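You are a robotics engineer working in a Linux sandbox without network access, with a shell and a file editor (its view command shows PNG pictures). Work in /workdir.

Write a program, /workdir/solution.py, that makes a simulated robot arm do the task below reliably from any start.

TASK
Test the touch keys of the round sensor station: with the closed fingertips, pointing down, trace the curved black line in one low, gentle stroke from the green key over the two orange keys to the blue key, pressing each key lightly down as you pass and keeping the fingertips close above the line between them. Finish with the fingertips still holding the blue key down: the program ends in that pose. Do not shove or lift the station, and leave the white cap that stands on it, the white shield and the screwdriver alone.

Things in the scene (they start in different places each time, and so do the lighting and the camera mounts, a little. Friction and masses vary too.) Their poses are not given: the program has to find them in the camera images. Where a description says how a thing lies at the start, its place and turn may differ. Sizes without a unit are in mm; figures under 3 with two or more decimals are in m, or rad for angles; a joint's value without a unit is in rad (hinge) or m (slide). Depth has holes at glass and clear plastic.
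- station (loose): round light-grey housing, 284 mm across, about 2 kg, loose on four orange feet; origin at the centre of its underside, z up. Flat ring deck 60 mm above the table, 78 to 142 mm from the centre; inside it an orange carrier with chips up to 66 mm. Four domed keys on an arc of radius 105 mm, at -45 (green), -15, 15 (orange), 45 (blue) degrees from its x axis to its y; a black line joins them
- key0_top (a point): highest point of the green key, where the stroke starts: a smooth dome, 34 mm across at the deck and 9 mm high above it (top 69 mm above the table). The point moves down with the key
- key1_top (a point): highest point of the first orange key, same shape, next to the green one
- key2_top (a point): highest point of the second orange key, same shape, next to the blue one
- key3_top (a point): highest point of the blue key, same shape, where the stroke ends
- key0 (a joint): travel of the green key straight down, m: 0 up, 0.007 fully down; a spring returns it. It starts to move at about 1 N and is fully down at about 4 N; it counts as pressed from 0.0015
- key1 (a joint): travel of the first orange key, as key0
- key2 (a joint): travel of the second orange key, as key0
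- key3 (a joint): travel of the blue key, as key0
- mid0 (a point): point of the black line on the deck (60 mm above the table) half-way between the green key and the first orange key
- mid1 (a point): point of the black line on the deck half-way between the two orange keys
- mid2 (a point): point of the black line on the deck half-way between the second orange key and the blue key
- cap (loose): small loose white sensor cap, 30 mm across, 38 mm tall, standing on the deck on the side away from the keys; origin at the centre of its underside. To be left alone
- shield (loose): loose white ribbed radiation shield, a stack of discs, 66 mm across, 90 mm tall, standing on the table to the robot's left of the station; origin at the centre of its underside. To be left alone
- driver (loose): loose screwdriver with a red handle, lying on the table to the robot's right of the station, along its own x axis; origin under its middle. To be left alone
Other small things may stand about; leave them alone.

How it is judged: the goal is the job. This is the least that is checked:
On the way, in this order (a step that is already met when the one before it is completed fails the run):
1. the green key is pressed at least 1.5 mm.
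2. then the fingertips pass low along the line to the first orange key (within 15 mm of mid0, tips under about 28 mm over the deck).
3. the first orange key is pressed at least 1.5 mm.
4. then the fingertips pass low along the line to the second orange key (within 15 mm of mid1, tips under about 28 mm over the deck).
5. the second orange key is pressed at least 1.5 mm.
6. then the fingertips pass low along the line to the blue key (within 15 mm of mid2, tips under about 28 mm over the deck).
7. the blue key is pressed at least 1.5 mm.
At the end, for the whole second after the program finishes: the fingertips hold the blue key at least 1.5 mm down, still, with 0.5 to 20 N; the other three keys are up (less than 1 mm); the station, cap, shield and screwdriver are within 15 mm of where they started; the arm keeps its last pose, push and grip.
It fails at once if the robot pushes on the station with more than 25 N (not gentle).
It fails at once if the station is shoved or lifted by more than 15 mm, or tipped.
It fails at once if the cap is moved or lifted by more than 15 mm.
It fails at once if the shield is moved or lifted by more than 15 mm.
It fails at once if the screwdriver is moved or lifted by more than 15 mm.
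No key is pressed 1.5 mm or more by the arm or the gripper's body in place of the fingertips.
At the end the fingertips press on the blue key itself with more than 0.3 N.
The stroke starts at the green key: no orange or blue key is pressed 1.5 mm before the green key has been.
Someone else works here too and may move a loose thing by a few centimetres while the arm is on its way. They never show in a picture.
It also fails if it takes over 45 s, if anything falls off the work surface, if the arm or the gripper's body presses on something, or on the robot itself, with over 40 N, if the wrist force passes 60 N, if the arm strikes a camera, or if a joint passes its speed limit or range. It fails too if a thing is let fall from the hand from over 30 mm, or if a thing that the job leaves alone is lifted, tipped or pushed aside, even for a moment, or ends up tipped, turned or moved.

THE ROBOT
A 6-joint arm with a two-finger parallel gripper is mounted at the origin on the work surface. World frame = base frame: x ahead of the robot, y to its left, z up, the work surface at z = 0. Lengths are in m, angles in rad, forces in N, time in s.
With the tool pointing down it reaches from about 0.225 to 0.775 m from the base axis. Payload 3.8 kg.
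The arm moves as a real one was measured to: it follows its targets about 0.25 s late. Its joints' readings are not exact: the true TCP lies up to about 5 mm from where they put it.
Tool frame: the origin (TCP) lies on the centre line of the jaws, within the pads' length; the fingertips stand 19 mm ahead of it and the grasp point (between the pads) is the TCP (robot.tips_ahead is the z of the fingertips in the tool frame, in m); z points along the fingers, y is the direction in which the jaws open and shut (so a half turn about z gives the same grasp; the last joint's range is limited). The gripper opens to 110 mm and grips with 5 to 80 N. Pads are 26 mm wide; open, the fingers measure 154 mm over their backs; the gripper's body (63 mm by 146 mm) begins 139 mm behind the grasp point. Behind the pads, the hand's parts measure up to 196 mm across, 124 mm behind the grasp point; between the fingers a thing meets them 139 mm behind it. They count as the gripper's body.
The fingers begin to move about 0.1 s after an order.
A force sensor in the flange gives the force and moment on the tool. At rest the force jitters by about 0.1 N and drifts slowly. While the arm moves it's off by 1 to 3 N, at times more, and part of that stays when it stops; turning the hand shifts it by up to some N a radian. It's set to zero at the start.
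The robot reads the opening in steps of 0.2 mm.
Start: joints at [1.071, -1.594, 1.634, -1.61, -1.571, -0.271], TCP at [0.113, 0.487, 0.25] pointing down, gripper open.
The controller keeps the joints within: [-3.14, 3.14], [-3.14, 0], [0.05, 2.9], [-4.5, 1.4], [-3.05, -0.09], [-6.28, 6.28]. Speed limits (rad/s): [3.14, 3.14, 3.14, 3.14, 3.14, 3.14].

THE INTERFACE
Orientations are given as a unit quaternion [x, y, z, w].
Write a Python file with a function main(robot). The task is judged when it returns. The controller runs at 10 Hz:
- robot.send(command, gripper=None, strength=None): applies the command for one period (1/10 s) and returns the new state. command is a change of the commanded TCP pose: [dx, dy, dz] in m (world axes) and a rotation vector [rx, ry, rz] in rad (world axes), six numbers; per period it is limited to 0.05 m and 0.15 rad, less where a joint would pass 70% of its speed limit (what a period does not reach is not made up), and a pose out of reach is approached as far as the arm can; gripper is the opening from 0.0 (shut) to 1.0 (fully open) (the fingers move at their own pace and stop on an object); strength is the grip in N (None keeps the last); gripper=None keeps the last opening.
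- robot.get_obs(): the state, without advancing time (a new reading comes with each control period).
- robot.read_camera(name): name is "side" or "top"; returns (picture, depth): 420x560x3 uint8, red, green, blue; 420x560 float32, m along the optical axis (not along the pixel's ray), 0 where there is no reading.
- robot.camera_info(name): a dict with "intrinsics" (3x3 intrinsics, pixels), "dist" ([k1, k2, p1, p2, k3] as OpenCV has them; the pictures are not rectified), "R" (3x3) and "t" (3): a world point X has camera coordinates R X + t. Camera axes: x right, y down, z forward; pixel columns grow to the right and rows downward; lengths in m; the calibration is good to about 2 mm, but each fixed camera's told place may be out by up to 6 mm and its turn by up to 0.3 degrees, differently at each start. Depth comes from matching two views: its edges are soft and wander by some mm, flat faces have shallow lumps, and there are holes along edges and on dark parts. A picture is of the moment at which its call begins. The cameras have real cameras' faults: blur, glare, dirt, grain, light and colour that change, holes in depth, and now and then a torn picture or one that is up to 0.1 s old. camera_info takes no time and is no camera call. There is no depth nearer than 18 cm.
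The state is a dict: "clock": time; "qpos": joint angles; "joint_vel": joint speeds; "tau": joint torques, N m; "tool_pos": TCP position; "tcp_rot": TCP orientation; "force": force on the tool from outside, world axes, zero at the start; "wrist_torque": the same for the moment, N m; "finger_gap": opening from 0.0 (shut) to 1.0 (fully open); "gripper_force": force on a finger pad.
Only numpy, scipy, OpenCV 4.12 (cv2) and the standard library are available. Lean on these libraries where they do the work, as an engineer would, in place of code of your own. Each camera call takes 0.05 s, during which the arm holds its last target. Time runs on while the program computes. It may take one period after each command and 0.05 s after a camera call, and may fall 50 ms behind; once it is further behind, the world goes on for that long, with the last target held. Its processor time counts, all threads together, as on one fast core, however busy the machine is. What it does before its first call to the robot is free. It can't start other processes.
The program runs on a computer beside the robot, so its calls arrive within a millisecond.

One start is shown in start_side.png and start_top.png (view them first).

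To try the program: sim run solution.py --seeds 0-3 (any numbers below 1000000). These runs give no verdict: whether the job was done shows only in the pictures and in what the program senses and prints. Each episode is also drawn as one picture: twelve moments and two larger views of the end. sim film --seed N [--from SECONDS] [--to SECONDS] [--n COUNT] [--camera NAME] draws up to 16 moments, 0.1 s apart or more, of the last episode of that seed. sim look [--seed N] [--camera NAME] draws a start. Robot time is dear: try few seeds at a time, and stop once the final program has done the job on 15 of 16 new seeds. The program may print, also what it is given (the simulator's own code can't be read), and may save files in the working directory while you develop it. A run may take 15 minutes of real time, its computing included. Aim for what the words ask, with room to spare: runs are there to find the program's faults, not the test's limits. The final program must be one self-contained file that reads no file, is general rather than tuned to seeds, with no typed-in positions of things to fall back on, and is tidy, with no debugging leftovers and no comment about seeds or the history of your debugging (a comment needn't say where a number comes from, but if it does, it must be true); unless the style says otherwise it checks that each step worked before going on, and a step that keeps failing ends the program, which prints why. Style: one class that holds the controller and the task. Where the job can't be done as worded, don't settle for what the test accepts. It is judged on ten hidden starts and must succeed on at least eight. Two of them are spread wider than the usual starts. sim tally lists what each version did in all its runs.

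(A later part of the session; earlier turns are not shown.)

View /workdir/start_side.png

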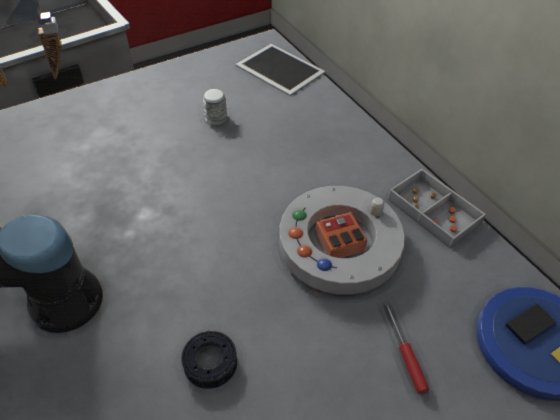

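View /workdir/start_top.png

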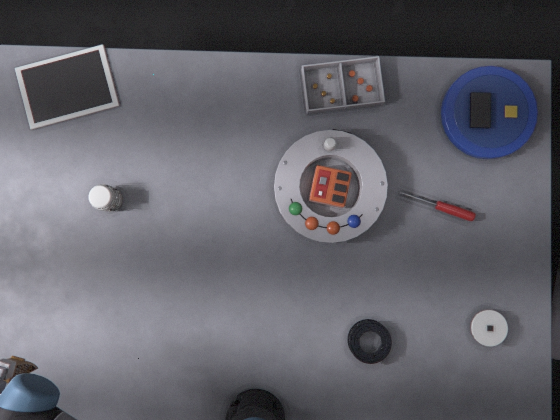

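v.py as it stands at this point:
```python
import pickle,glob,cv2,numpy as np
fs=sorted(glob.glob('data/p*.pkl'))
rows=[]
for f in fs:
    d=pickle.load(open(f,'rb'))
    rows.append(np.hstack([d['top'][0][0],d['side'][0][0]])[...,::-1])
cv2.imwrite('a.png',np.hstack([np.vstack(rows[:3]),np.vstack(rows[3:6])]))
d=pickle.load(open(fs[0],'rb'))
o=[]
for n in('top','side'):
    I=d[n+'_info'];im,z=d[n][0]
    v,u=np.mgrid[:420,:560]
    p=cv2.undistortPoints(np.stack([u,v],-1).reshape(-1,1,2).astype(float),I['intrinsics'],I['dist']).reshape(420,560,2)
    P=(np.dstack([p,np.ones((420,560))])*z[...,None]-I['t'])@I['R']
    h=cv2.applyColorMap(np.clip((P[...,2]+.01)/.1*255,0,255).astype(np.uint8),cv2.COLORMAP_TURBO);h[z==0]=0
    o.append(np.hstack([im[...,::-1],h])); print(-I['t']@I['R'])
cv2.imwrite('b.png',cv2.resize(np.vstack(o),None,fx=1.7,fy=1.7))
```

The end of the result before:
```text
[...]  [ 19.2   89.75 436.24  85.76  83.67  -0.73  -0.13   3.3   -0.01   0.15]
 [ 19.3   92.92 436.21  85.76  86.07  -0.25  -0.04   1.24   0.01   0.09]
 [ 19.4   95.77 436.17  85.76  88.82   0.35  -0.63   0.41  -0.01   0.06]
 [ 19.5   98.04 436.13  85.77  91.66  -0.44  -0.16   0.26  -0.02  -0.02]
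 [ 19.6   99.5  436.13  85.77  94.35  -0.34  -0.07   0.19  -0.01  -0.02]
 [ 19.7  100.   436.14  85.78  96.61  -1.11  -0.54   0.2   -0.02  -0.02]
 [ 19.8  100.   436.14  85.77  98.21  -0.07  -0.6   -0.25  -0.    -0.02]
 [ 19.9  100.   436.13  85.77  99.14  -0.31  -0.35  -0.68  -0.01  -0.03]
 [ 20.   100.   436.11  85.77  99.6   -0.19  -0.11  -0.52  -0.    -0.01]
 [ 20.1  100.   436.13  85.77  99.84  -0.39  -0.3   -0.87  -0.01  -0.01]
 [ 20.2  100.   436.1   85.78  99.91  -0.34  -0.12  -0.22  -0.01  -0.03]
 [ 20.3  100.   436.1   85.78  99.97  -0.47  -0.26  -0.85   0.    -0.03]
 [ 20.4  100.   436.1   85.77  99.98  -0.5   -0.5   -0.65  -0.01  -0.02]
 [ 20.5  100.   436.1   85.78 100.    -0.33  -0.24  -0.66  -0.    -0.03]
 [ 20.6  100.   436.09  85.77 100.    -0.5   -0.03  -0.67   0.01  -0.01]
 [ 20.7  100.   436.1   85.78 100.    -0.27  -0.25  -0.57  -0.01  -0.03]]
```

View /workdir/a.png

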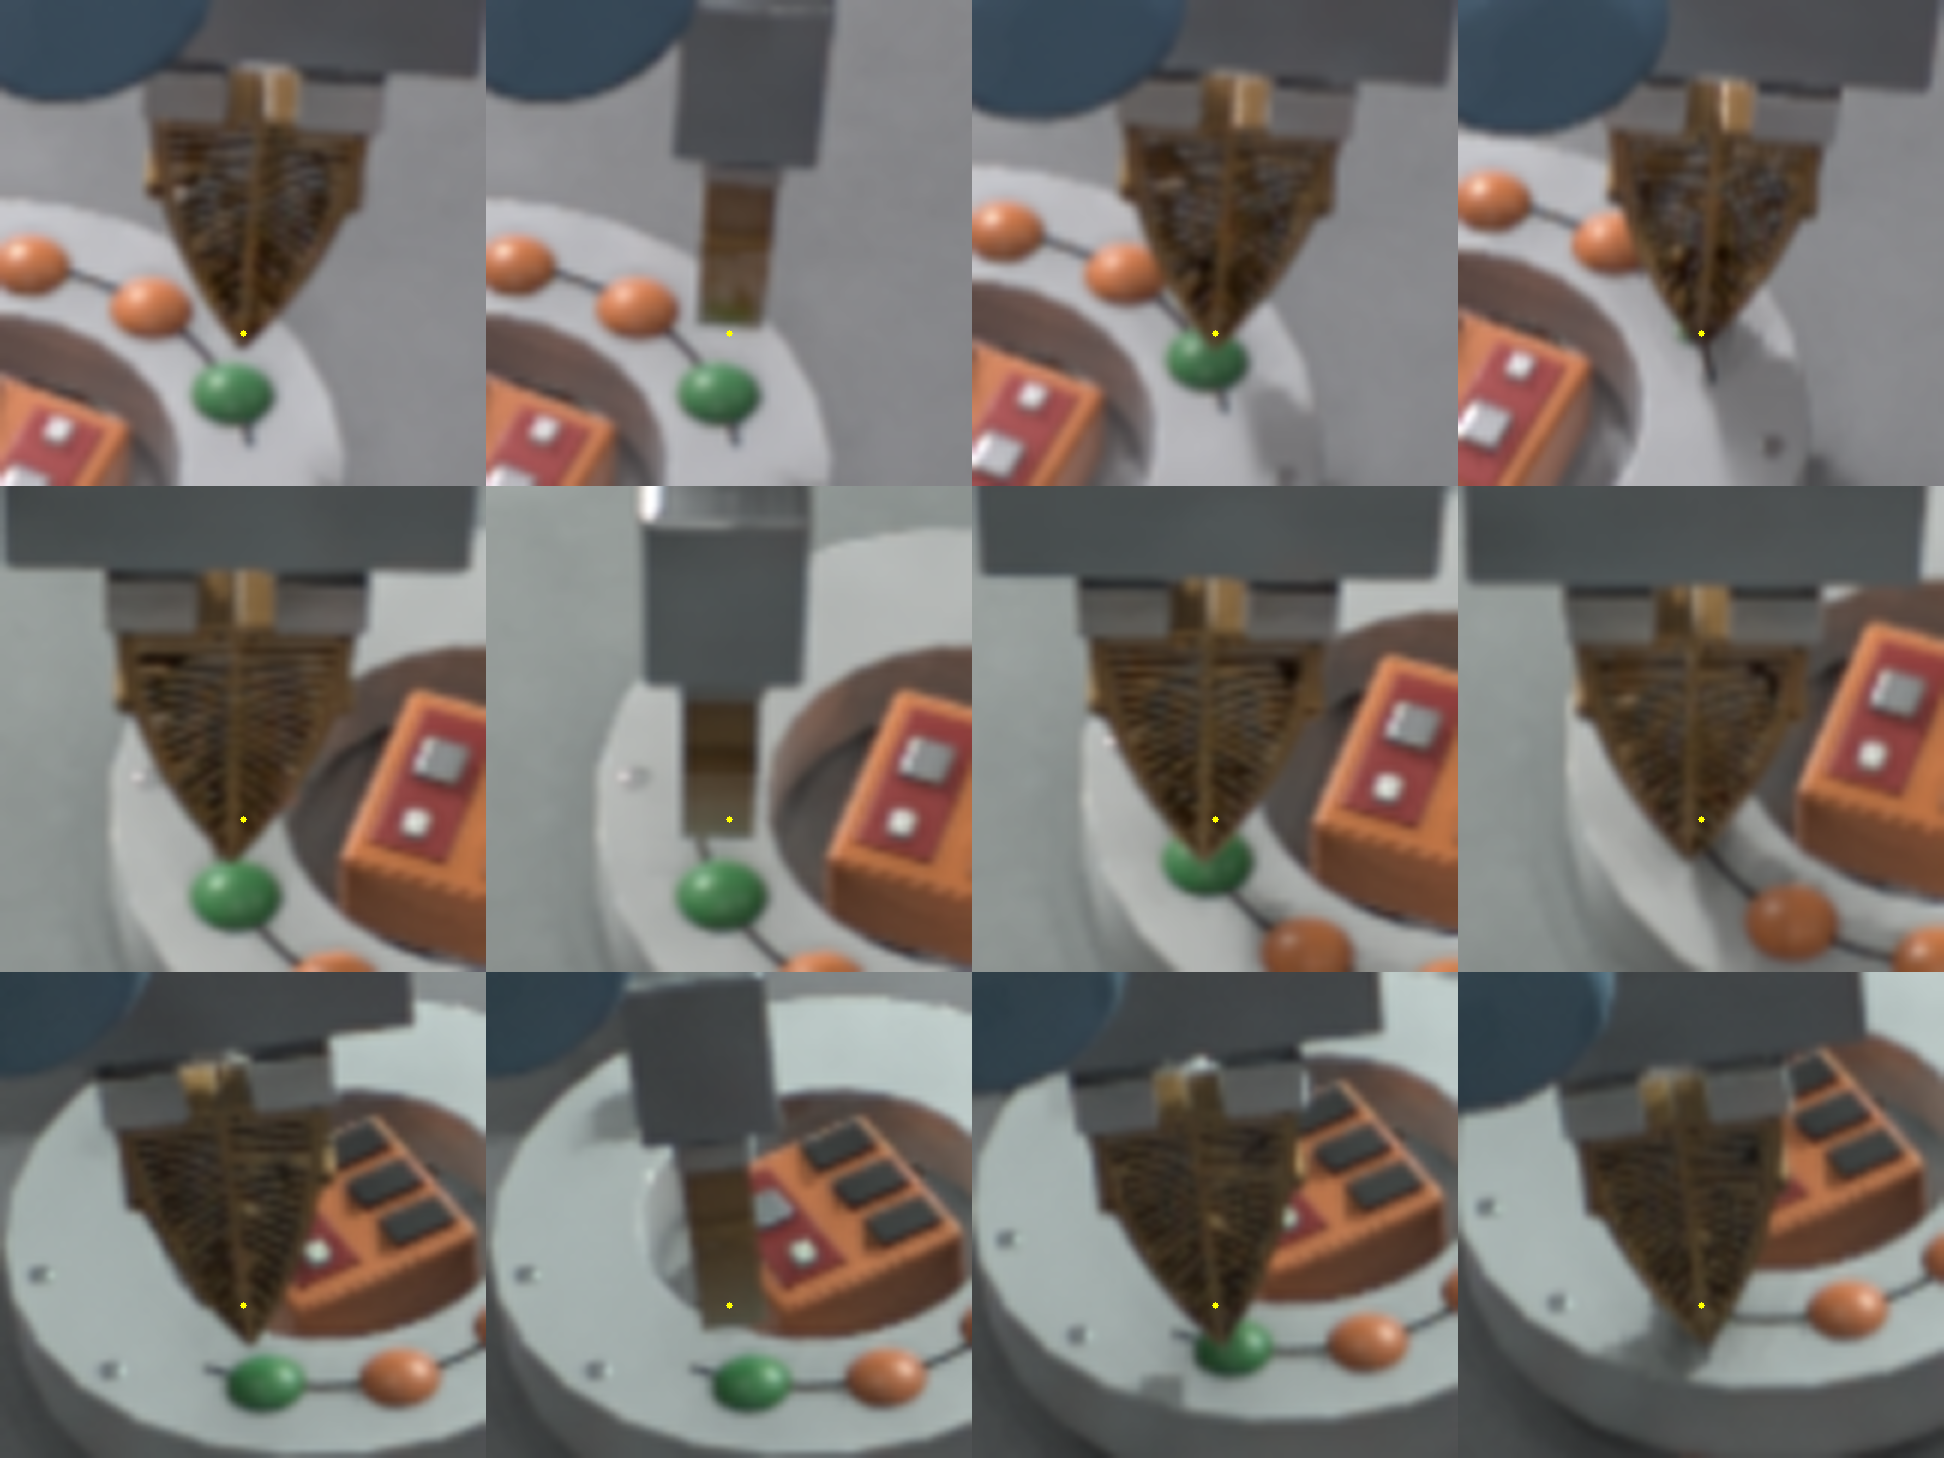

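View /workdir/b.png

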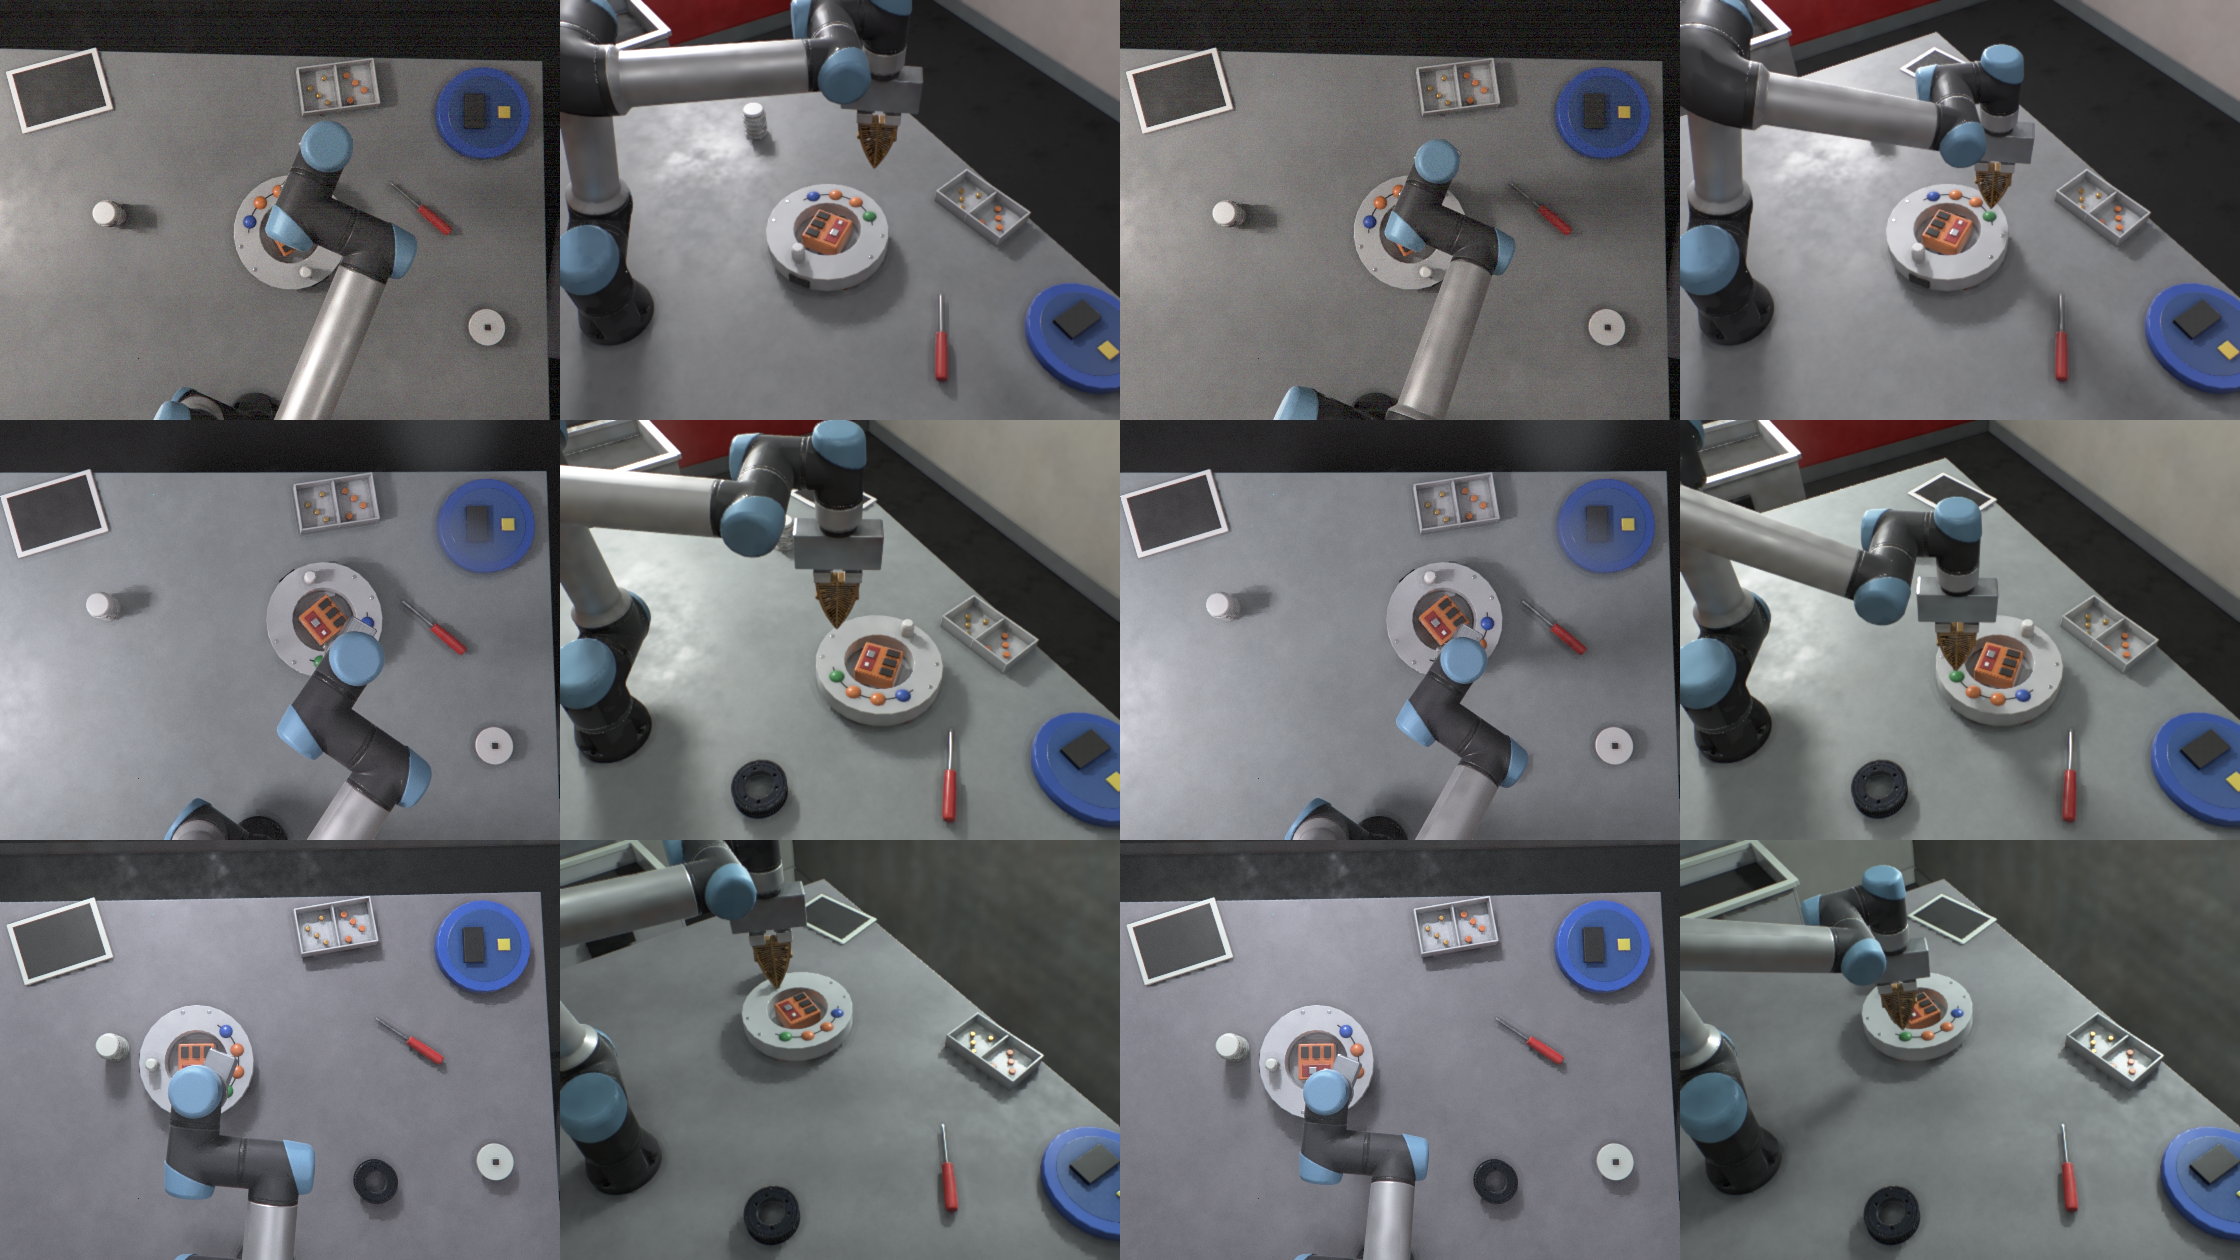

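```bash
cd /workdir; cat > v4.py <<'E'
import pickle,glob,cv2,numpy as np
np.set_printoptions(precision=2,suppress=True,linewidth=200)
out=[]
for f in sorted(glob.glob('data/q*.pkl')):
    d=pickle.load(open(f,'rb'));I=d['side_info'];L=np.array(d['log'])
    m=(L[:,0]>13.5)&(L[:,0]<18);print(np.c_[L[m,6]*1e3,L[m,9]].T)
    C=-I['t']@I['R'];row=[]
    for s in d['shots'][1:3]:
        from scipy.spatial.transform import Rotation as Ro
        R=Ro.from_quat(s['obs']['tcp_rot']).as_matrix();ap=s['obs']['tool_pos']+R@[.013,0,.019]
        h,y=np.mgrid[.12:-.03:-.0004,-.06:.06:.0004]
        P=ap+y[...,None]*R[:,1]+h[...,None]*[0,0,1]
        uv=cv2.projectPoints(P.reshape(-1,3),cv2.Rodrigues(I['R'])[0],I['t'],I['intrinsics'],I['dist'])[0].reshape(*h.shape,2).astype(np.float32)
        im=cv2.remap(s['side'][0],uv,None,cv2.INTER_CUBIC);f=im.astype(float)
        ch=(f[...,0]-f[...,2])/(f.sum(2)+30)
        row+=[im[...,::-1],cv2.applyColorMap(np.clip(ch*600+60,0,255).astype(np.uint8),cv2.COLORMAP_TURBO)]
        if s['tag']=='high':
            b=np.log(f[...,2]+10)
            print([(round(h[i,0]*1e3),round(np.sum(ch[i]>.1)*.2,1)) for i in range(100,340,10)])
    out.append(np.hstack(row))
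cv2.imwrite('a.png',np.vstack(out))
E
python3 v4.py
```

View /workdir/a.png

```text
[[99.99 99.85 99.54 99.12 98.68 98.19 97.7  97.2  96.71 96.2  95.71 95.21 94.71 94.21 93.71 93.2  92.71 92.2  91.71 91.21 90.76 90.28 89.8  89.31 88.83 88.35 87.86 87.39 86.9  86.42 85.93 85.46
  84.96 84.48 84.   83.52 83.03 82.6  82.24 81.98 81.84 81.77 81.73 81.73]
 [ 0.4   0.36  0.17 -0.08 -0.04  0.04 -0.08  0.01  0.06 -0.1   0.37 -0.1  -0.19 -0.01  0.22  0.45  0.02 -0.04  0.81  1.08  1.33  1.4   1.73  1.94  2.5   2.3   2.37  2.58  2.3   2.83  2.98  3.
   3.17  3.44  3.27  3.38  3.53  5.43  7.5  11.27 13.88 14.92 15.67 15.94]]
[(80, np.float64(27.8)), (76, np.float64(31.0)), (72, np.float64(28.4)), (68, np.float64(27.2)), (64, np.float64(27.6)), (60, np.float64(26.4)), (56, np.float64(25.2)), (52, np.float64(23.8)), (48, np.float64(22.2)), (44, np.float64(20.8)), (40, np.float64(18.8)), (36, np.float64(17.2)), (32, np.float64(15.4)), (28, np.float64(13.2)), (24, np.float64(11.8)), (20, np.float64(9.6)), (16, np.float64(7.4)), (12, np.float64(5.0)), (8, np.float64(2.8)), (4, np.float64(0.0)), (0, np.float64(0.0)), (-4, np.float64(0.0)), (-8, np.float64(0.0)), (-12, np.float64(0.0))]
[[100.    99.85  99.54  99.14  98.67  98.2   97.7   97.21  96.7   96.21  95.71  95.21  94.7   94.21  93.71  93.21  92.71  92.2   91.7   91.21  90.71  90.24  89.77  89.28  88.79  88.3   87.82  87.33
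   86.85  86.35  85.87  85.38  84.89  84.4   83.93  83.43  82.94  82.46  82.01  81.63  81.34  81.17  81.09  81.05]
 [  0.23   0.07   0.18   0.45   0.4    0.57   0.13   0.27   0.1    0.34   0.08  -0.17  -0.27  -0.08  -0.25   0.28   0.4    0.14  -0.08  -0.05   0.15   0.88   0.58   0.94   1.39   1.66   1.52   1.91
    2.21   2.11   2.67   2.5    2.61   3.05   3.25   3.85   3.78   3.8    5.6    8.41  12.48  15.93  17.68  18.5 ]]
[(80, np.float64(36.6)), (76, np.float64(35.8)), (72, np.float64(33.4)), (68, np.float64(32.2)), (64, np.float64(31.0)), (60, np.float64(30.0)), (56, np.float64(28.8)), (52, np.float64(27.4)), (48, np.float64(26.4)), (44, np.float64(25.2)), (40, np.float64(23.4)), (36, np.float64(21.8)), (32, np.float64(20.2)), (28, np.float64(18.6)), (24, np.float64(17.2)), (20, np.float64(15.0)), (16, np.float64(13.0)), (12, np.float64(11.0)), (8, np.float64(8.8)), (4, np.float64(6.6)), (0, np.float64(4.0)), (-4, np.float64(1.6)), (-8, np.float64(0.0)), (-12, np.float64(0.0))]
[[99.99 99.84 99.54 99.13 98.67 98.19 97.7  97.2  96.7  96.2  95.7  95.2  94.7  94.21 93.7  93.21 92.7  92.2  91.71 91.2  90.71 90.21 89.75 89.26 88.78 88.29 87.81 87.32 86.83 86.33 85.86 85.36
  84.87 84.38 83.9  83.41 82.92 82.43 81.94 81.51 81.19 80.93 80.76 80.68]
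 [ 0.97  0.51  0.31  0.03  0.15  0.26  0.32  0.16  0.21 -0.36 -0.16  0.12  0.05  0.01  0.23  0.46  0.04 -0.34 -0.   -0.09 -0.24 -0.02  0.4   0.6   1.16  1.85  1.84  1.99  2.11  2.33  2.67  3.1
   3.16  3.15  3.65  3.64  3.78  4.06  4.12  6.84 12.36 17.09 20.97 22.7 ]]
[(80, np.float64(36.6)), (76, np.float64(37.8)), (72, np.float64(37.4)), (68, np.float64(32.6)), (64, np.float64(31.6)), (60, np.float64(30.4)), (56, np.float64(28.8)), (52, np.float64(28.0)), (48, np.float64(26.8)), (44, np.float64(25.8)), (40, np.float64(24.4)), (36, np.float64(23.2)), (32, np.float64(21.2)), (28, np.float64(19.0)), (24, np.float64(17.4)), (20, np.float64(15.6)), (16, np.float64(13.0)), (12, np.float64(11.2)), (8, np.float64(9.8)), (4, np.float64(7.8)), (0, np.float64(5.6)), (-4, np.float64(4.2)), (-8, np.float64(0.0)), (-12, np.float64(0.0))]
```

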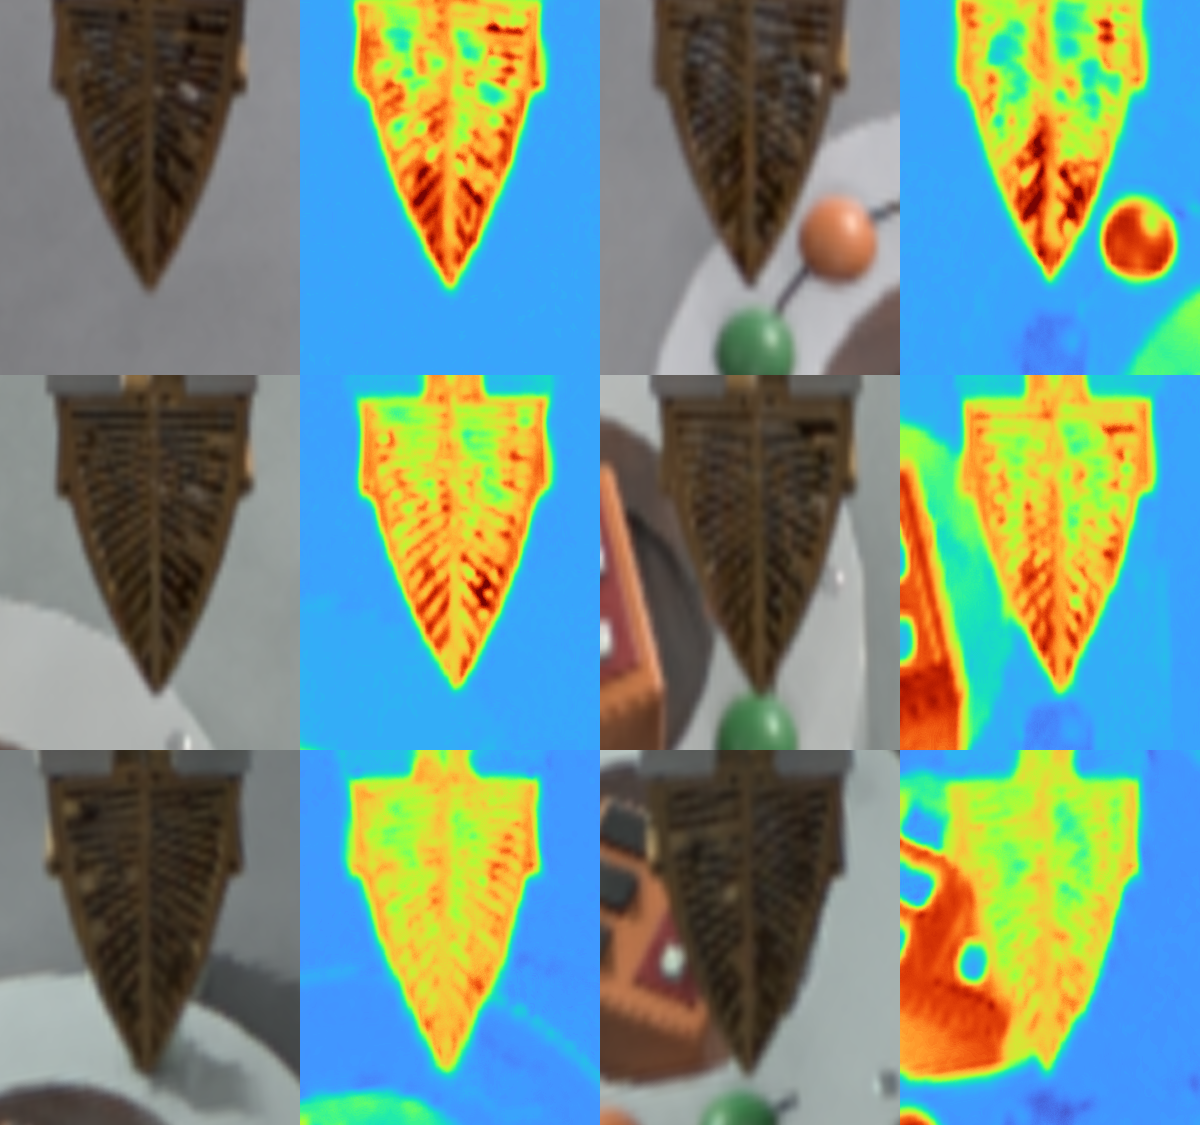

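```bash
cd /workdir; cat > solution.py <<'E'
"""Trace the four touch keys of the sensor station with the closed fingertips.

The keys are found by colour. The fingertips are then located in the same (side)
camera as the keys, which cancels that camera's mounting error and the arm's own.
The height of each key is felt with the force sensor, and each press stops in the
middle of the key's travel, short of its hard stop.
"""
import itertools

import cv2
import numpy as np
from scipy.spatial.transform import Rotation

PERIOD = 0.1
TIME_LIMIT = 44.0
ATTEMPTS = 3
UP = np.array([0.0, 0.0, 1.0])

# The station.
GREEN, ORANGE, BLUE = 1, 0, 2  # the RGB channel that dominates each colour
KEY_NAMES = ("green", "first orange", "second orange", "blue")
KEY_COLOURS = (GREEN, ORANGE, ORANGE, BLUE)
KEY_ANGLES = np.radians([-45.0, -15.0, 15.0, 45.0])
ARC_RADIUS = 0.105
KEY_RADIUS = 0.017
KEY_OUTLINE_Z = 0.061
KEY_TOP_Z = 0.069
# Force on a key against the fingertips' descent from their first touch.
SPRING_DEPTH = (0.0, 0.001, 0.008)
SPRING_FORCE = (0.0, 1.1, 4.0)

# The closed fingers form a chisel whose edge lies along the tool's x axis.
CHISEL_HALF_LENGTH = 0.013
CHISEL_HEIGHT = (0.0, 0.020, 0.040, 0.060)
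CHISEL_HALF_WIDTH = (0.0005, 0.011, 0.0203, 0.0275)
GRIP_FORCE = 15.0

# Vision.
MAP_CORNER = np.array([0.10, -0.60])
MAP_SIZE = (340, 480)
MAP_CELL = 0.0025
MIN_KEY_CONTRAST = 0.03
KEY_TOLERANCE = 0.005
TIP_SEARCH = 0.032
MIN_TIP_MATCH = 0.6

# Motion; heights are those of the fingertips.
VIEW_Z = 0.23
HOVER_Z = KEY_TOP_Z + 0.032
GLIDE_CLEARANCE = 0.005
TRAVEL_SPEED = 0.25
GLIDE_SPEED = 0.05
PRESS_SPEED = 0.005
PRESS_DEPTH = 0.005
FIRST_TOUCH_RANGE = 0.007
NEXT_TOUCH_RANGE = 0.0015
MIN_PRESS_FORCE = 1.6
MAX_PRESS_FORCE = 6.0
MAX_TRAVEL_FORCE = 12.0


class StepFailed(Exception):
    """A step did not do what it should; the message says why."""


class KeyTester:
    """Controller and task. A station pose is (x, y, yaw); positions are the fingertips'."""

    def __init__(self, robot):
        self.robot = robot
        self.cameras = {name: robot.camera_info(name) for name in ("top", "side")}
        self.side_eye = -self.cameras["side"]["t"] @ self.cameras["side"]["R"]
        self.obs = robot.get_obs()
        self.target, self.target_rot = self.tips(), self.rotation()
        self.station = None  # as the side camera sees it
        self.seen_offset = None  # fingertips' x, y in the side camera minus the arm's reading
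        self.touch_z = None  # the arm's reading at which the fingertips meet a key

    # ---- The task ----

    def run(self):
        for _ in range(ATTEMPTS):
            try:
                self.survey()
                self.approach()
                self.stroke()
                print("Done: all four keys pressed; holding the blue key down.")
                return
            except StepFailed as reason:
                print(f"At {self.obs['clock']:.1f} s: {reason}.")
                self.retreat()
                if self.obs["clock"] > TIME_LIMIT:
                    break
        print("Gave up: the stroke could not be completed, for the reasons above.")

    def survey(self):
        """Hold the closed fingers high over the station and locate them and the keys."""
        self.touch_z = None
        station = self.locate_station("top")
        if station is None:
            station = self.locate_station("side")
        if station is None:
            raise StepFailed("neither camera shows the keys")
        # With the chisel's edge towards the camera, the direction that the camera
        # measures worst is the one in which the fingertips are longest.
        dx, dy = self.side_eye[:2] - station[:2]
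        facing = Rotation.from_euler("xz", [np.pi, np.arctan2(dy, dx)])
        self.move_to(np.append(station[:2], VIEW_Z), facing)
        if self.obs["finger_gap"] > 0.02:
            raise StepFailed("the fingers did not close")
        self.seen_offset = self.locate_tips()
        self.station = self.locate_station("side")
        if self.station is None:
            raise StepFailed("the side camera does not show the keys")

    def approach(self):
        """Come down over the green key, and make sure that it is still there."""
        self.move_to(self.over_line(KEY_ANGLES[0], HOVER_Z))
        self.check_station(keys=[0])

    def stroke(self):
        """Press the keys in turn, gliding low along the line from each to the next."""
        for key in range(len(KEY_ANGLES)):
            if key > 0:
                self.glide(key)
            self.press(key)

    def glide(self, key):
        """Release the key before `key` and follow the arc to just above `key`."""
        start, end = KEY_ANGLES[key - 1], KEY_ANGLES[key]
        height = self.touch_z + GLIDE_CLEARANCE
        self.lift_to(height)
        shares = self.easing(ARC_RADIUS * (end - start) / GLIDE_SPEED)
        for i, share in enumerate(shares):
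            self.guarded_step(self.over_line(start + share * (end - start), height))
            if i == len(shares) // 2 + 1:  # the arm runs late: it is between the keys now
                self.check_station(keys=range(len(KEY_ANGLES)))
        self.settle(within=0.001)

    def press(self, key):
        """Press `key`, which is under the fingertips, to the middle of its travel."""
        if self.touch_z is None:
            expected, spread = KEY_TOP_Z, FIRST_TOUCH_RANGE
            self.move_to(np.append(self.target[:2], expected + spread + GLIDE_CLEARANCE))
        else:
            expected, spread = self.touch_z, NEXT_TOUCH_RANGE
        for _ in range(2):
            touch_z, force = self.feel_down(expected - spread, expected + spread)
            if force >= MIN_PRESS_FORCE:
                self.touch_z = touch_z
                print(f"Pressed the {KEY_NAMES[key]} key with {force:.1f} N.")
                return
            self.lift_to(expected + spread + GLIDE_CLEARANCE)
            self.settle(within=0.001)
        raise StepFailed(f"the {KEY_NAMES[key]} key does not push back")

    def feel_down(self, lowest, highest):
        """Descend to PRESS_DEPTH below a first touch that lies between two heights.

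        The sensor's zero wanders by as much as a key's starting force, so the key's
        whole spring curve is fitted to the readings. Returns touch height and force.
        """
        candidates = np.arange(lowest, highest, 0.0001)
        heights, forces, arrived = [], [], 0
        while arrived < 3:
            heights.append(self.tips()[2])
            forces.append(self.obs["force"][2])
            if forces[-1] - np.median(forces[:6]) > MAX_PRESS_FORCE:
                raise StepFailed("the fingertips met something harder than a key")
            spring = np.interp(candidates[:, None] - heights, SPRING_DEPTH, SPRING_FORCE)
            rest = forces - spring
            best = np.argmin(rest.var(axis=1))
            goal = candidates[best] - PRESS_DEPTH
            arrived = arrived + 1 if abs(heights[-1] - goal) < 0.0004 else 0
            reach = PRESS_SPEED * PERIOD
            self.guarded_step(self.target + UP * np.clip(goal - self.target[2], -reach, reach))
        return candidates[best], np.mean(forces[-3:]) - rest[best].mean()

    def check_station(self, keys):
        """Fail unless one of `keys` is in its known place; the hand may hide the rest."""
        places = self.key_places(self.station)
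        for _ in range(3):
            spots = self.find_spots("side")
            if any(self.spot_at(spots, key, places[key]) is not None for key in keys):
                return
        raise StepFailed("the keys are no longer where they were")

    def over_line(self, angle, height):
        """The arm's reading that puts the fingertips over the line at `angle`."""
        point = self.arc_point(self.station, angle)
        offset = self.seen_offset
        if self.touch_z is not None:
            # The camera took the arm's error in height for a shift along its line of sight.
            sight = np.append(point, VIEW_Z) - self.side_eye
            offset = offset + (KEY_TOP_Z - self.touch_z) * sight[:2] / sight[2]
        return np.append(point - offset, height)

    # ---- Vision ----

    @staticmethod
    def arc_point(station, angle):
        turn = station[2] + angle
        return station[:2] + ARC_RADIUS * np.array([np.cos(turn), np.sin(turn)])

    def key_places(self, station):
        return np.array([self.arc_point(station, angle) for angle in KEY_ANGLES])

    def view_plane(self, camera, corner, across, down, size):
        """A new, white-balanced picture, resampled at corner + column * across + row * down."""
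        info = self.cameras[camera]
        picture = self.robot.read_camera(camera)[0].astype(np.float32)
        grey = np.median(picture[::8, ::8].reshape(-1, 3), axis=0) + 1.0
        to_camera = info["R"] @ np.column_stack([across, down, corner])
        to_camera[:, 2] += info["t"]
        maps = cv2.initUndistortRectifyMap(info["intrinsics"], info["dist"],
                                           np.linalg.inv(to_camera), np.eye(3), size, cv2.CV_32FC1)
        return cv2.remap(picture, *maps, cv2.INTER_LINEAR) / grey

    def find_spots(self, camera):
        """Key-sized coloured spots at deck height: {colour: rows of x, y, contrast}."""
        plan = self.view_plane(camera, np.append(MAP_CORNER, KEY_OUTLINE_Z),
                               [MAP_CELL, 0, 0], [0, MAP_CELL, 0], MAP_SIZE)
        channels = cv2.split(plan)
        brightness = sum(channels) + 0.4
        radius = np.hypot(*np.mgrid[-10:11, -10:11]) * MAP_CELL / KEY_RADIUS
        disc, rim = radius < 1.0, (radius > 1.0) & (radius < 1.45)
        kernel = disc / disc.sum() - rim / rim.sum()
        spots = {}
        for colour in set(KEY_COLOURS):
            excess = channels[colour] - np.maximum(channels[colour - 1], channels[colour - 2])
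            contrast = cv2.filter2D(np.maximum(excess, 0) / brightness, -1, kernel)
            peaks = (contrast == cv2.dilate(contrast, np.ones((11, 11)))) & (contrast > MIN_KEY_CONTRAST)
            found = []
            for row, column in np.argwhere(peaks[2:-2, 2:-2]) + 2:
                patch = contrast[row - 2:row + 3, column - 2:column + 3]
                mass = cv2.moments(np.maximum(patch - 0.6 * patch.max(), 0))
                cell = np.array([column - 2 + mass["m10"] / mass["m00"], row - 2 + mass["m01"] / mass["m00"]])
                found.append([*(MAP_CORNER + MAP_CELL * cell), patch.max()])
            spots[colour] = np.array(sorted(found, key=lambda spot: -spot[2])[:20]).reshape(-1, 3)
        return spots

    @staticmethod
    def spot_at(spots, key, place):
        """The spot of `key`'s colour at `place`, or None."""
        own = spots[KEY_COLOURS[key]]
        near = own[np.linalg.norm(own[:, :2] - place, axis=1) < KEY_TOLERANCE]
        return near[0] if len(near) else None

    def fit_station(self, keys, points):
        """The station pose that best puts `keys` at `points`."""
        model = self.key_places(np.zeros(3))[list(keys)] @ [1, 1j]
        seen = np.array(points)[:, :2] @ [1, 1j]
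        yaw = np.angle(np.vdot(model - model.mean(), seen - seen.mean()))
        centre = seen.mean() - model.mean() * np.exp(1j * yaw)
        return np.array([centre.real, centre.imag, yaw])

    def match_station(self, spots):
        """The station pose that explains the strongest three or four spots, or None."""
        model = self.key_places(np.zeros(3))
        best, best_score = None, 0.0
        for pair in itertools.combinations(range(len(model)), 2):
            spacing = np.linalg.norm(model[pair[0]] - model[pair[1]])
            for a, b in itertools.product(*(spots[KEY_COLOURS[key]] for key in pair)):
                if abs(np.hypot(*(a - b)[:2]) - spacing) > KEY_TOLERANCE:
                    continue
                places = self.key_places(self.fit_station(pair, [a, b]))
                hits = {key: self.spot_at(spots, key, place) for key, place in enumerate(places)}
                hits = {key: spot for key, spot in hits.items() if spot is not None}
                score = sum(spot[2] for spot in hits.values())
                if len(hits) >= 3 and score > best_score:
                    best, best_score = self.fit_station(hits.keys(), list(hits.values())), score
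        return best

    def locate_station(self, camera):
        """The station pose on which two pictures agree, or None."""
        earlier = []
        for _ in range(5):
            station = self.match_station(self.find_spots(camera))
            if station is None:
                continue
            places = self.key_places(station)
            for other in earlier:
                if np.abs(places - other).max() < 0.002:
                    return self.fit_station(range(len(places)), (places + other) / 2)
            earlier.append(places)
        return None

    def locate_tips(self):
        """Where the side camera sees the fingertips, as an x, y offset from the arm's reading."""
        cell = 0.001
        axes = self.rotation().as_matrix()
        across, down = axes[:, 1] * cell, axes[:, 2] * cell
        apex = self.tips() + CHISEL_HALF_LENGTH * axes[:, 0]
        # The brown wedge of the chisel's near face, with its apex at (half, tall).
        half, tall, search = 36, round(CHISEL_HEIGHT[-1] / cell), round(TIP_SEARCH / cell)
        rows, columns = np.mgrid[-tall:13, -half:half + 1] * cell
        width = np.interp(-rows, CHISEL_HEIGHT, CHISEL_HALF_WIDTH, left=-1.0)
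        wedge = cv2.GaussianBlur((np.abs(columns) <= width).astype(np.float32), (0, 0), 1.5)
        corner = apex - (half + search) * across - (tall + search) * down
        size = (wedge.shape[1] + 2 * search, wedge.shape[0] + 2 * search)
        offsets = []
        for _ in range(6):
            face = self.view_plane("side", corner, across, down, size)
            brown = np.clip((face[..., 0] - face[..., 2]) / (face.sum(axis=2) + 0.4), 0, 0.15)
            _, match, _, (column, row) = cv2.minMaxLoc(cv2.matchTemplate(brown, wedge, cv2.TM_CCOEFF_NORMED))
            if match < MIN_TIP_MATCH:
                continue
            sight = apex + (column - search) * across + (row - search) * down - self.side_eye
            seen = self.side_eye + sight * (apex[2] - self.side_eye[2]) / sight[2]
            offsets.append((seen - apex)[:2])
            if len(offsets) == 3:
                return np.median(offsets, axis=0)
        raise StepFailed("the side camera does not show the fingertips")

    # ---- Motion ----

    def rotation(self):
        return Rotation.from_quat(self.obs["tcp_rot"])

    def tips(self):
        return self.obs["tool_pos"] + self.rotation().apply(UP * self.robot.tips_ahead)

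    @staticmethod
    def easing(duration):
        """Shares of a path, one for each period, that start and end gently."""
        steps = max(int(np.ceil(duration / PERIOD)), 4)
        return 0.5 - 0.5 * np.cos(np.pi * np.arange(1, steps + 1) / steps)

    def step(self, position, rotation=None):
        """Command a fingertip pose for one period, with the fingers shut."""
        rotation = self.target_rot if rotation is None else rotation
        ahead = UP * self.robot.tips_ahead
        shift = position - rotation.apply(ahead) - (self.target - self.target_rot.apply(ahead))
        turn = (rotation * self.target_rot.inv()).as_rotvec()
        self.obs = self.robot.send(np.concatenate([shift, turn]), gripper=0.0, strength=GRIP_FORCE)
        self.target, self.target_rot = position, rotation

    def guarded_step(self, position, rotation=None):
        before = self.obs["force"]
        self.step(position, rotation)
        if np.linalg.norm(self.obs["force"] - before) > MAX_TRAVEL_FORCE:
            raise StepFailed("the hand ran into something")
        if self.obs["clock"] > TIME_LIMIT:
            raise StepFailed("time ran out")

    def settle(self, within):
        """Wait for the arm to reach its target; returns whether it did."""
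        for _ in range(12):
            if np.linalg.norm(self.tips() - self.target) < within:
                return True
            self.guarded_step(self.target)
        return False

    def move_to(self, position, rotation=None):
        """Move in a straight line through free space and come to rest."""
        rotation = self.target_rot if rotation is None else rotation
        for _ in range(2):
            start, start_rot = self.target, self.target_rot
            turn = (rotation * start_rot.inv()).as_rotvec()
            distance = np.linalg.norm(position - start)
            for share in self.easing(max(0.4 + distance / TRAVEL_SPEED, 1.5 * np.linalg.norm(turn))):
                self.guarded_step(start + share * (position - start),
                                  Rotation.from_rotvec(share * turn) * start_rot)
            if self.settle(within=0.0004):
                return
            # The controller drops the part of a command that it cannot follow.
            self.target, self.target_rot = self.tips(), self.rotation()
        raise StepFailed(f"the arm cannot reach {np.round(position, 3)}")

    def lift_to(self, height):
        start = self.target
        for share in self.easing(0.4):
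            self.guarded_step(start + UP * share * (height - start[2]))

    def retreat(self):
        """Rise straight up, clear of everything, without waiting on the guards."""
        while self.target[2] < VIEW_Z - 0.01:
            self.step(self.target + UP * min(0.02, VIEW_Z - self.target[2]))


def main(robot):
    KeyTester(robot).run()
E
cat > off.py <<'E'
import pickle,glob,cv2,numpy as np,time,solution as S
np.set_printoptions(precision=4,suppress=True,linewidth=200)
class Fake:
    tips_ahead=.019
    def __init__(s,d,shot): s.d=d;s.shot=shot
    def camera_info(s,n): return s.d[n+'_info']
    def get_obs(s): return s.shot['obs']
    def read_camera(s,n): return s.shot[n]
if __name__=='__main__':
  for f in sorted(glob.glob('data/p*.pkl')):
    d=pickle.load(open(f,'rb'));k=S.KeyTester(Fake(d,dict(top=d['top'][0],side=d['side'][0],obs=d['obs'])))
    for n in('top','side'):
        t=time.time();sp=k.find_spots(n);st=k.match_station(sp);t=time.time()-t;P=k.key_places(st)
        h=np.array([k.spot_at(sp,i,P[i]) for i in range(4)])
        print(n,st,h[:,2],np.linalg.norm(h[:,:2]-P,axis=1),[len(v) for v in sp.values()],round(t,3))
  for f in sorted(glob.glob('data/q*.pkl')):
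    d=pickle.load(open(f,'rb'))
    for s in d['shots'][1:3]:
        k=S.KeyTester(Fake(d,s));print(s['tag'],k.locate_tips(),k.locate_station('side'),k.find_spots('side')[1])
E
python3 off.py
```

```text
top [ 0.4878 -0.0796  0.558 ] [0.1186 0.1481 0.1472 0.1535] [0.0001 0.0001 0.0001 0.0001] [18, 1, 13] 0.371
side [ 0.4871 -0.0749  0.5657] [0.0888 0.1251 0.1243 0.1264] [0.0002 0.0001 0.0001 0.0002] [14, 1, 8] 0.261
top [ 0.5638 -0.1617 -2.4566] [0.1163 0.1444 0.1437 0.1474] [0.0003 0.0002 0.0002 0.0001] [16, 1, 6] 0.265
side [ 0.5558 -0.1659 -2.4585] [0.0968 0.1352 0.1372 0.1382] [0.0002 0.0004 0.0003 0.0002] [16, 1, 15] 0.244
top [ 0.4963 -0.1813  0.1095] [0.1335 0.1519 0.1545 0.1364] [0.0001 0.0002 0.0001 0.0001] [15, 1, 11] 0.167
side [ 0.4953 -0.1808  0.1144] [0.1231 0.1438 0.1513 0.126 ] [0.001  0.0003 0.0005 0.0009] [14, 1, 12] 0.167
top [ 0.5098  0.1689 -1.5743] [0.1044 0.1334 0.126  0.1216] [0.     0.     0.0001 0.0001] [17, 1, 14] 0.262
side [ 0.513   0.152  -1.5764] [0.0942 0.1285 0.1303 0.1246] [0.0007 0.0001 0.0003 0.0003] [12, 1, 6] 0.176
top [0.4829 0.0822 0.4062] [0.1113 0.1507 0.123  0.1023] [0.0001 0.0001 0.0002 0.0001] [18, 1, 12] 0.172
side [0.4823 0.0846 0.4118] [0.0818 0.1184 0.1172 0.1166] [0.0006 0.0006 0.0003 0.0003] [14, 1, 11] 0.169
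top [ 0.6189  0.0516 -2.9181] [0.1101 0.1621 0.1593 0.1445] [0.0001 0.0003 0.0001 0.0001] [17, 1, 12] 0.247
side [ 0.6177  0.0512 -2.9102] [0.0824 0.1518 0.1485 0.1338] [0.0006 0.0002 0.0003 0.0001] [14, 1, 15] 0.178
high [0.0006 0.0008] [ 0.4872 -0.0749  0.566 ] [[ 0.5895 -0.0977  0.091 ]]
hover [0.0035 0.0028] [ 0.487  -0.0749  0.5654] [[ 0.5896 -0.0977  0.0996]]
high [-0.006  -0.0061] [ 0.5557 -0.1659 -2.4583] [[ 0.4515 -0.1552  0.0979]]
hover [-0.0062 -0.0045] [ 0.5554 -0.1658 -2.4553] [[ 0.451  -0.1553  0.1057]]
high [-0.003  -0.0124] [ 0.5131  0.152  -1.5768] [[0.4391 0.0781 0.091 ]]
hover [-0.0026 -0.0138] [ 0.5131  0.152  -1.577 ] [[0.4392 0.0781 0.0887]]
```

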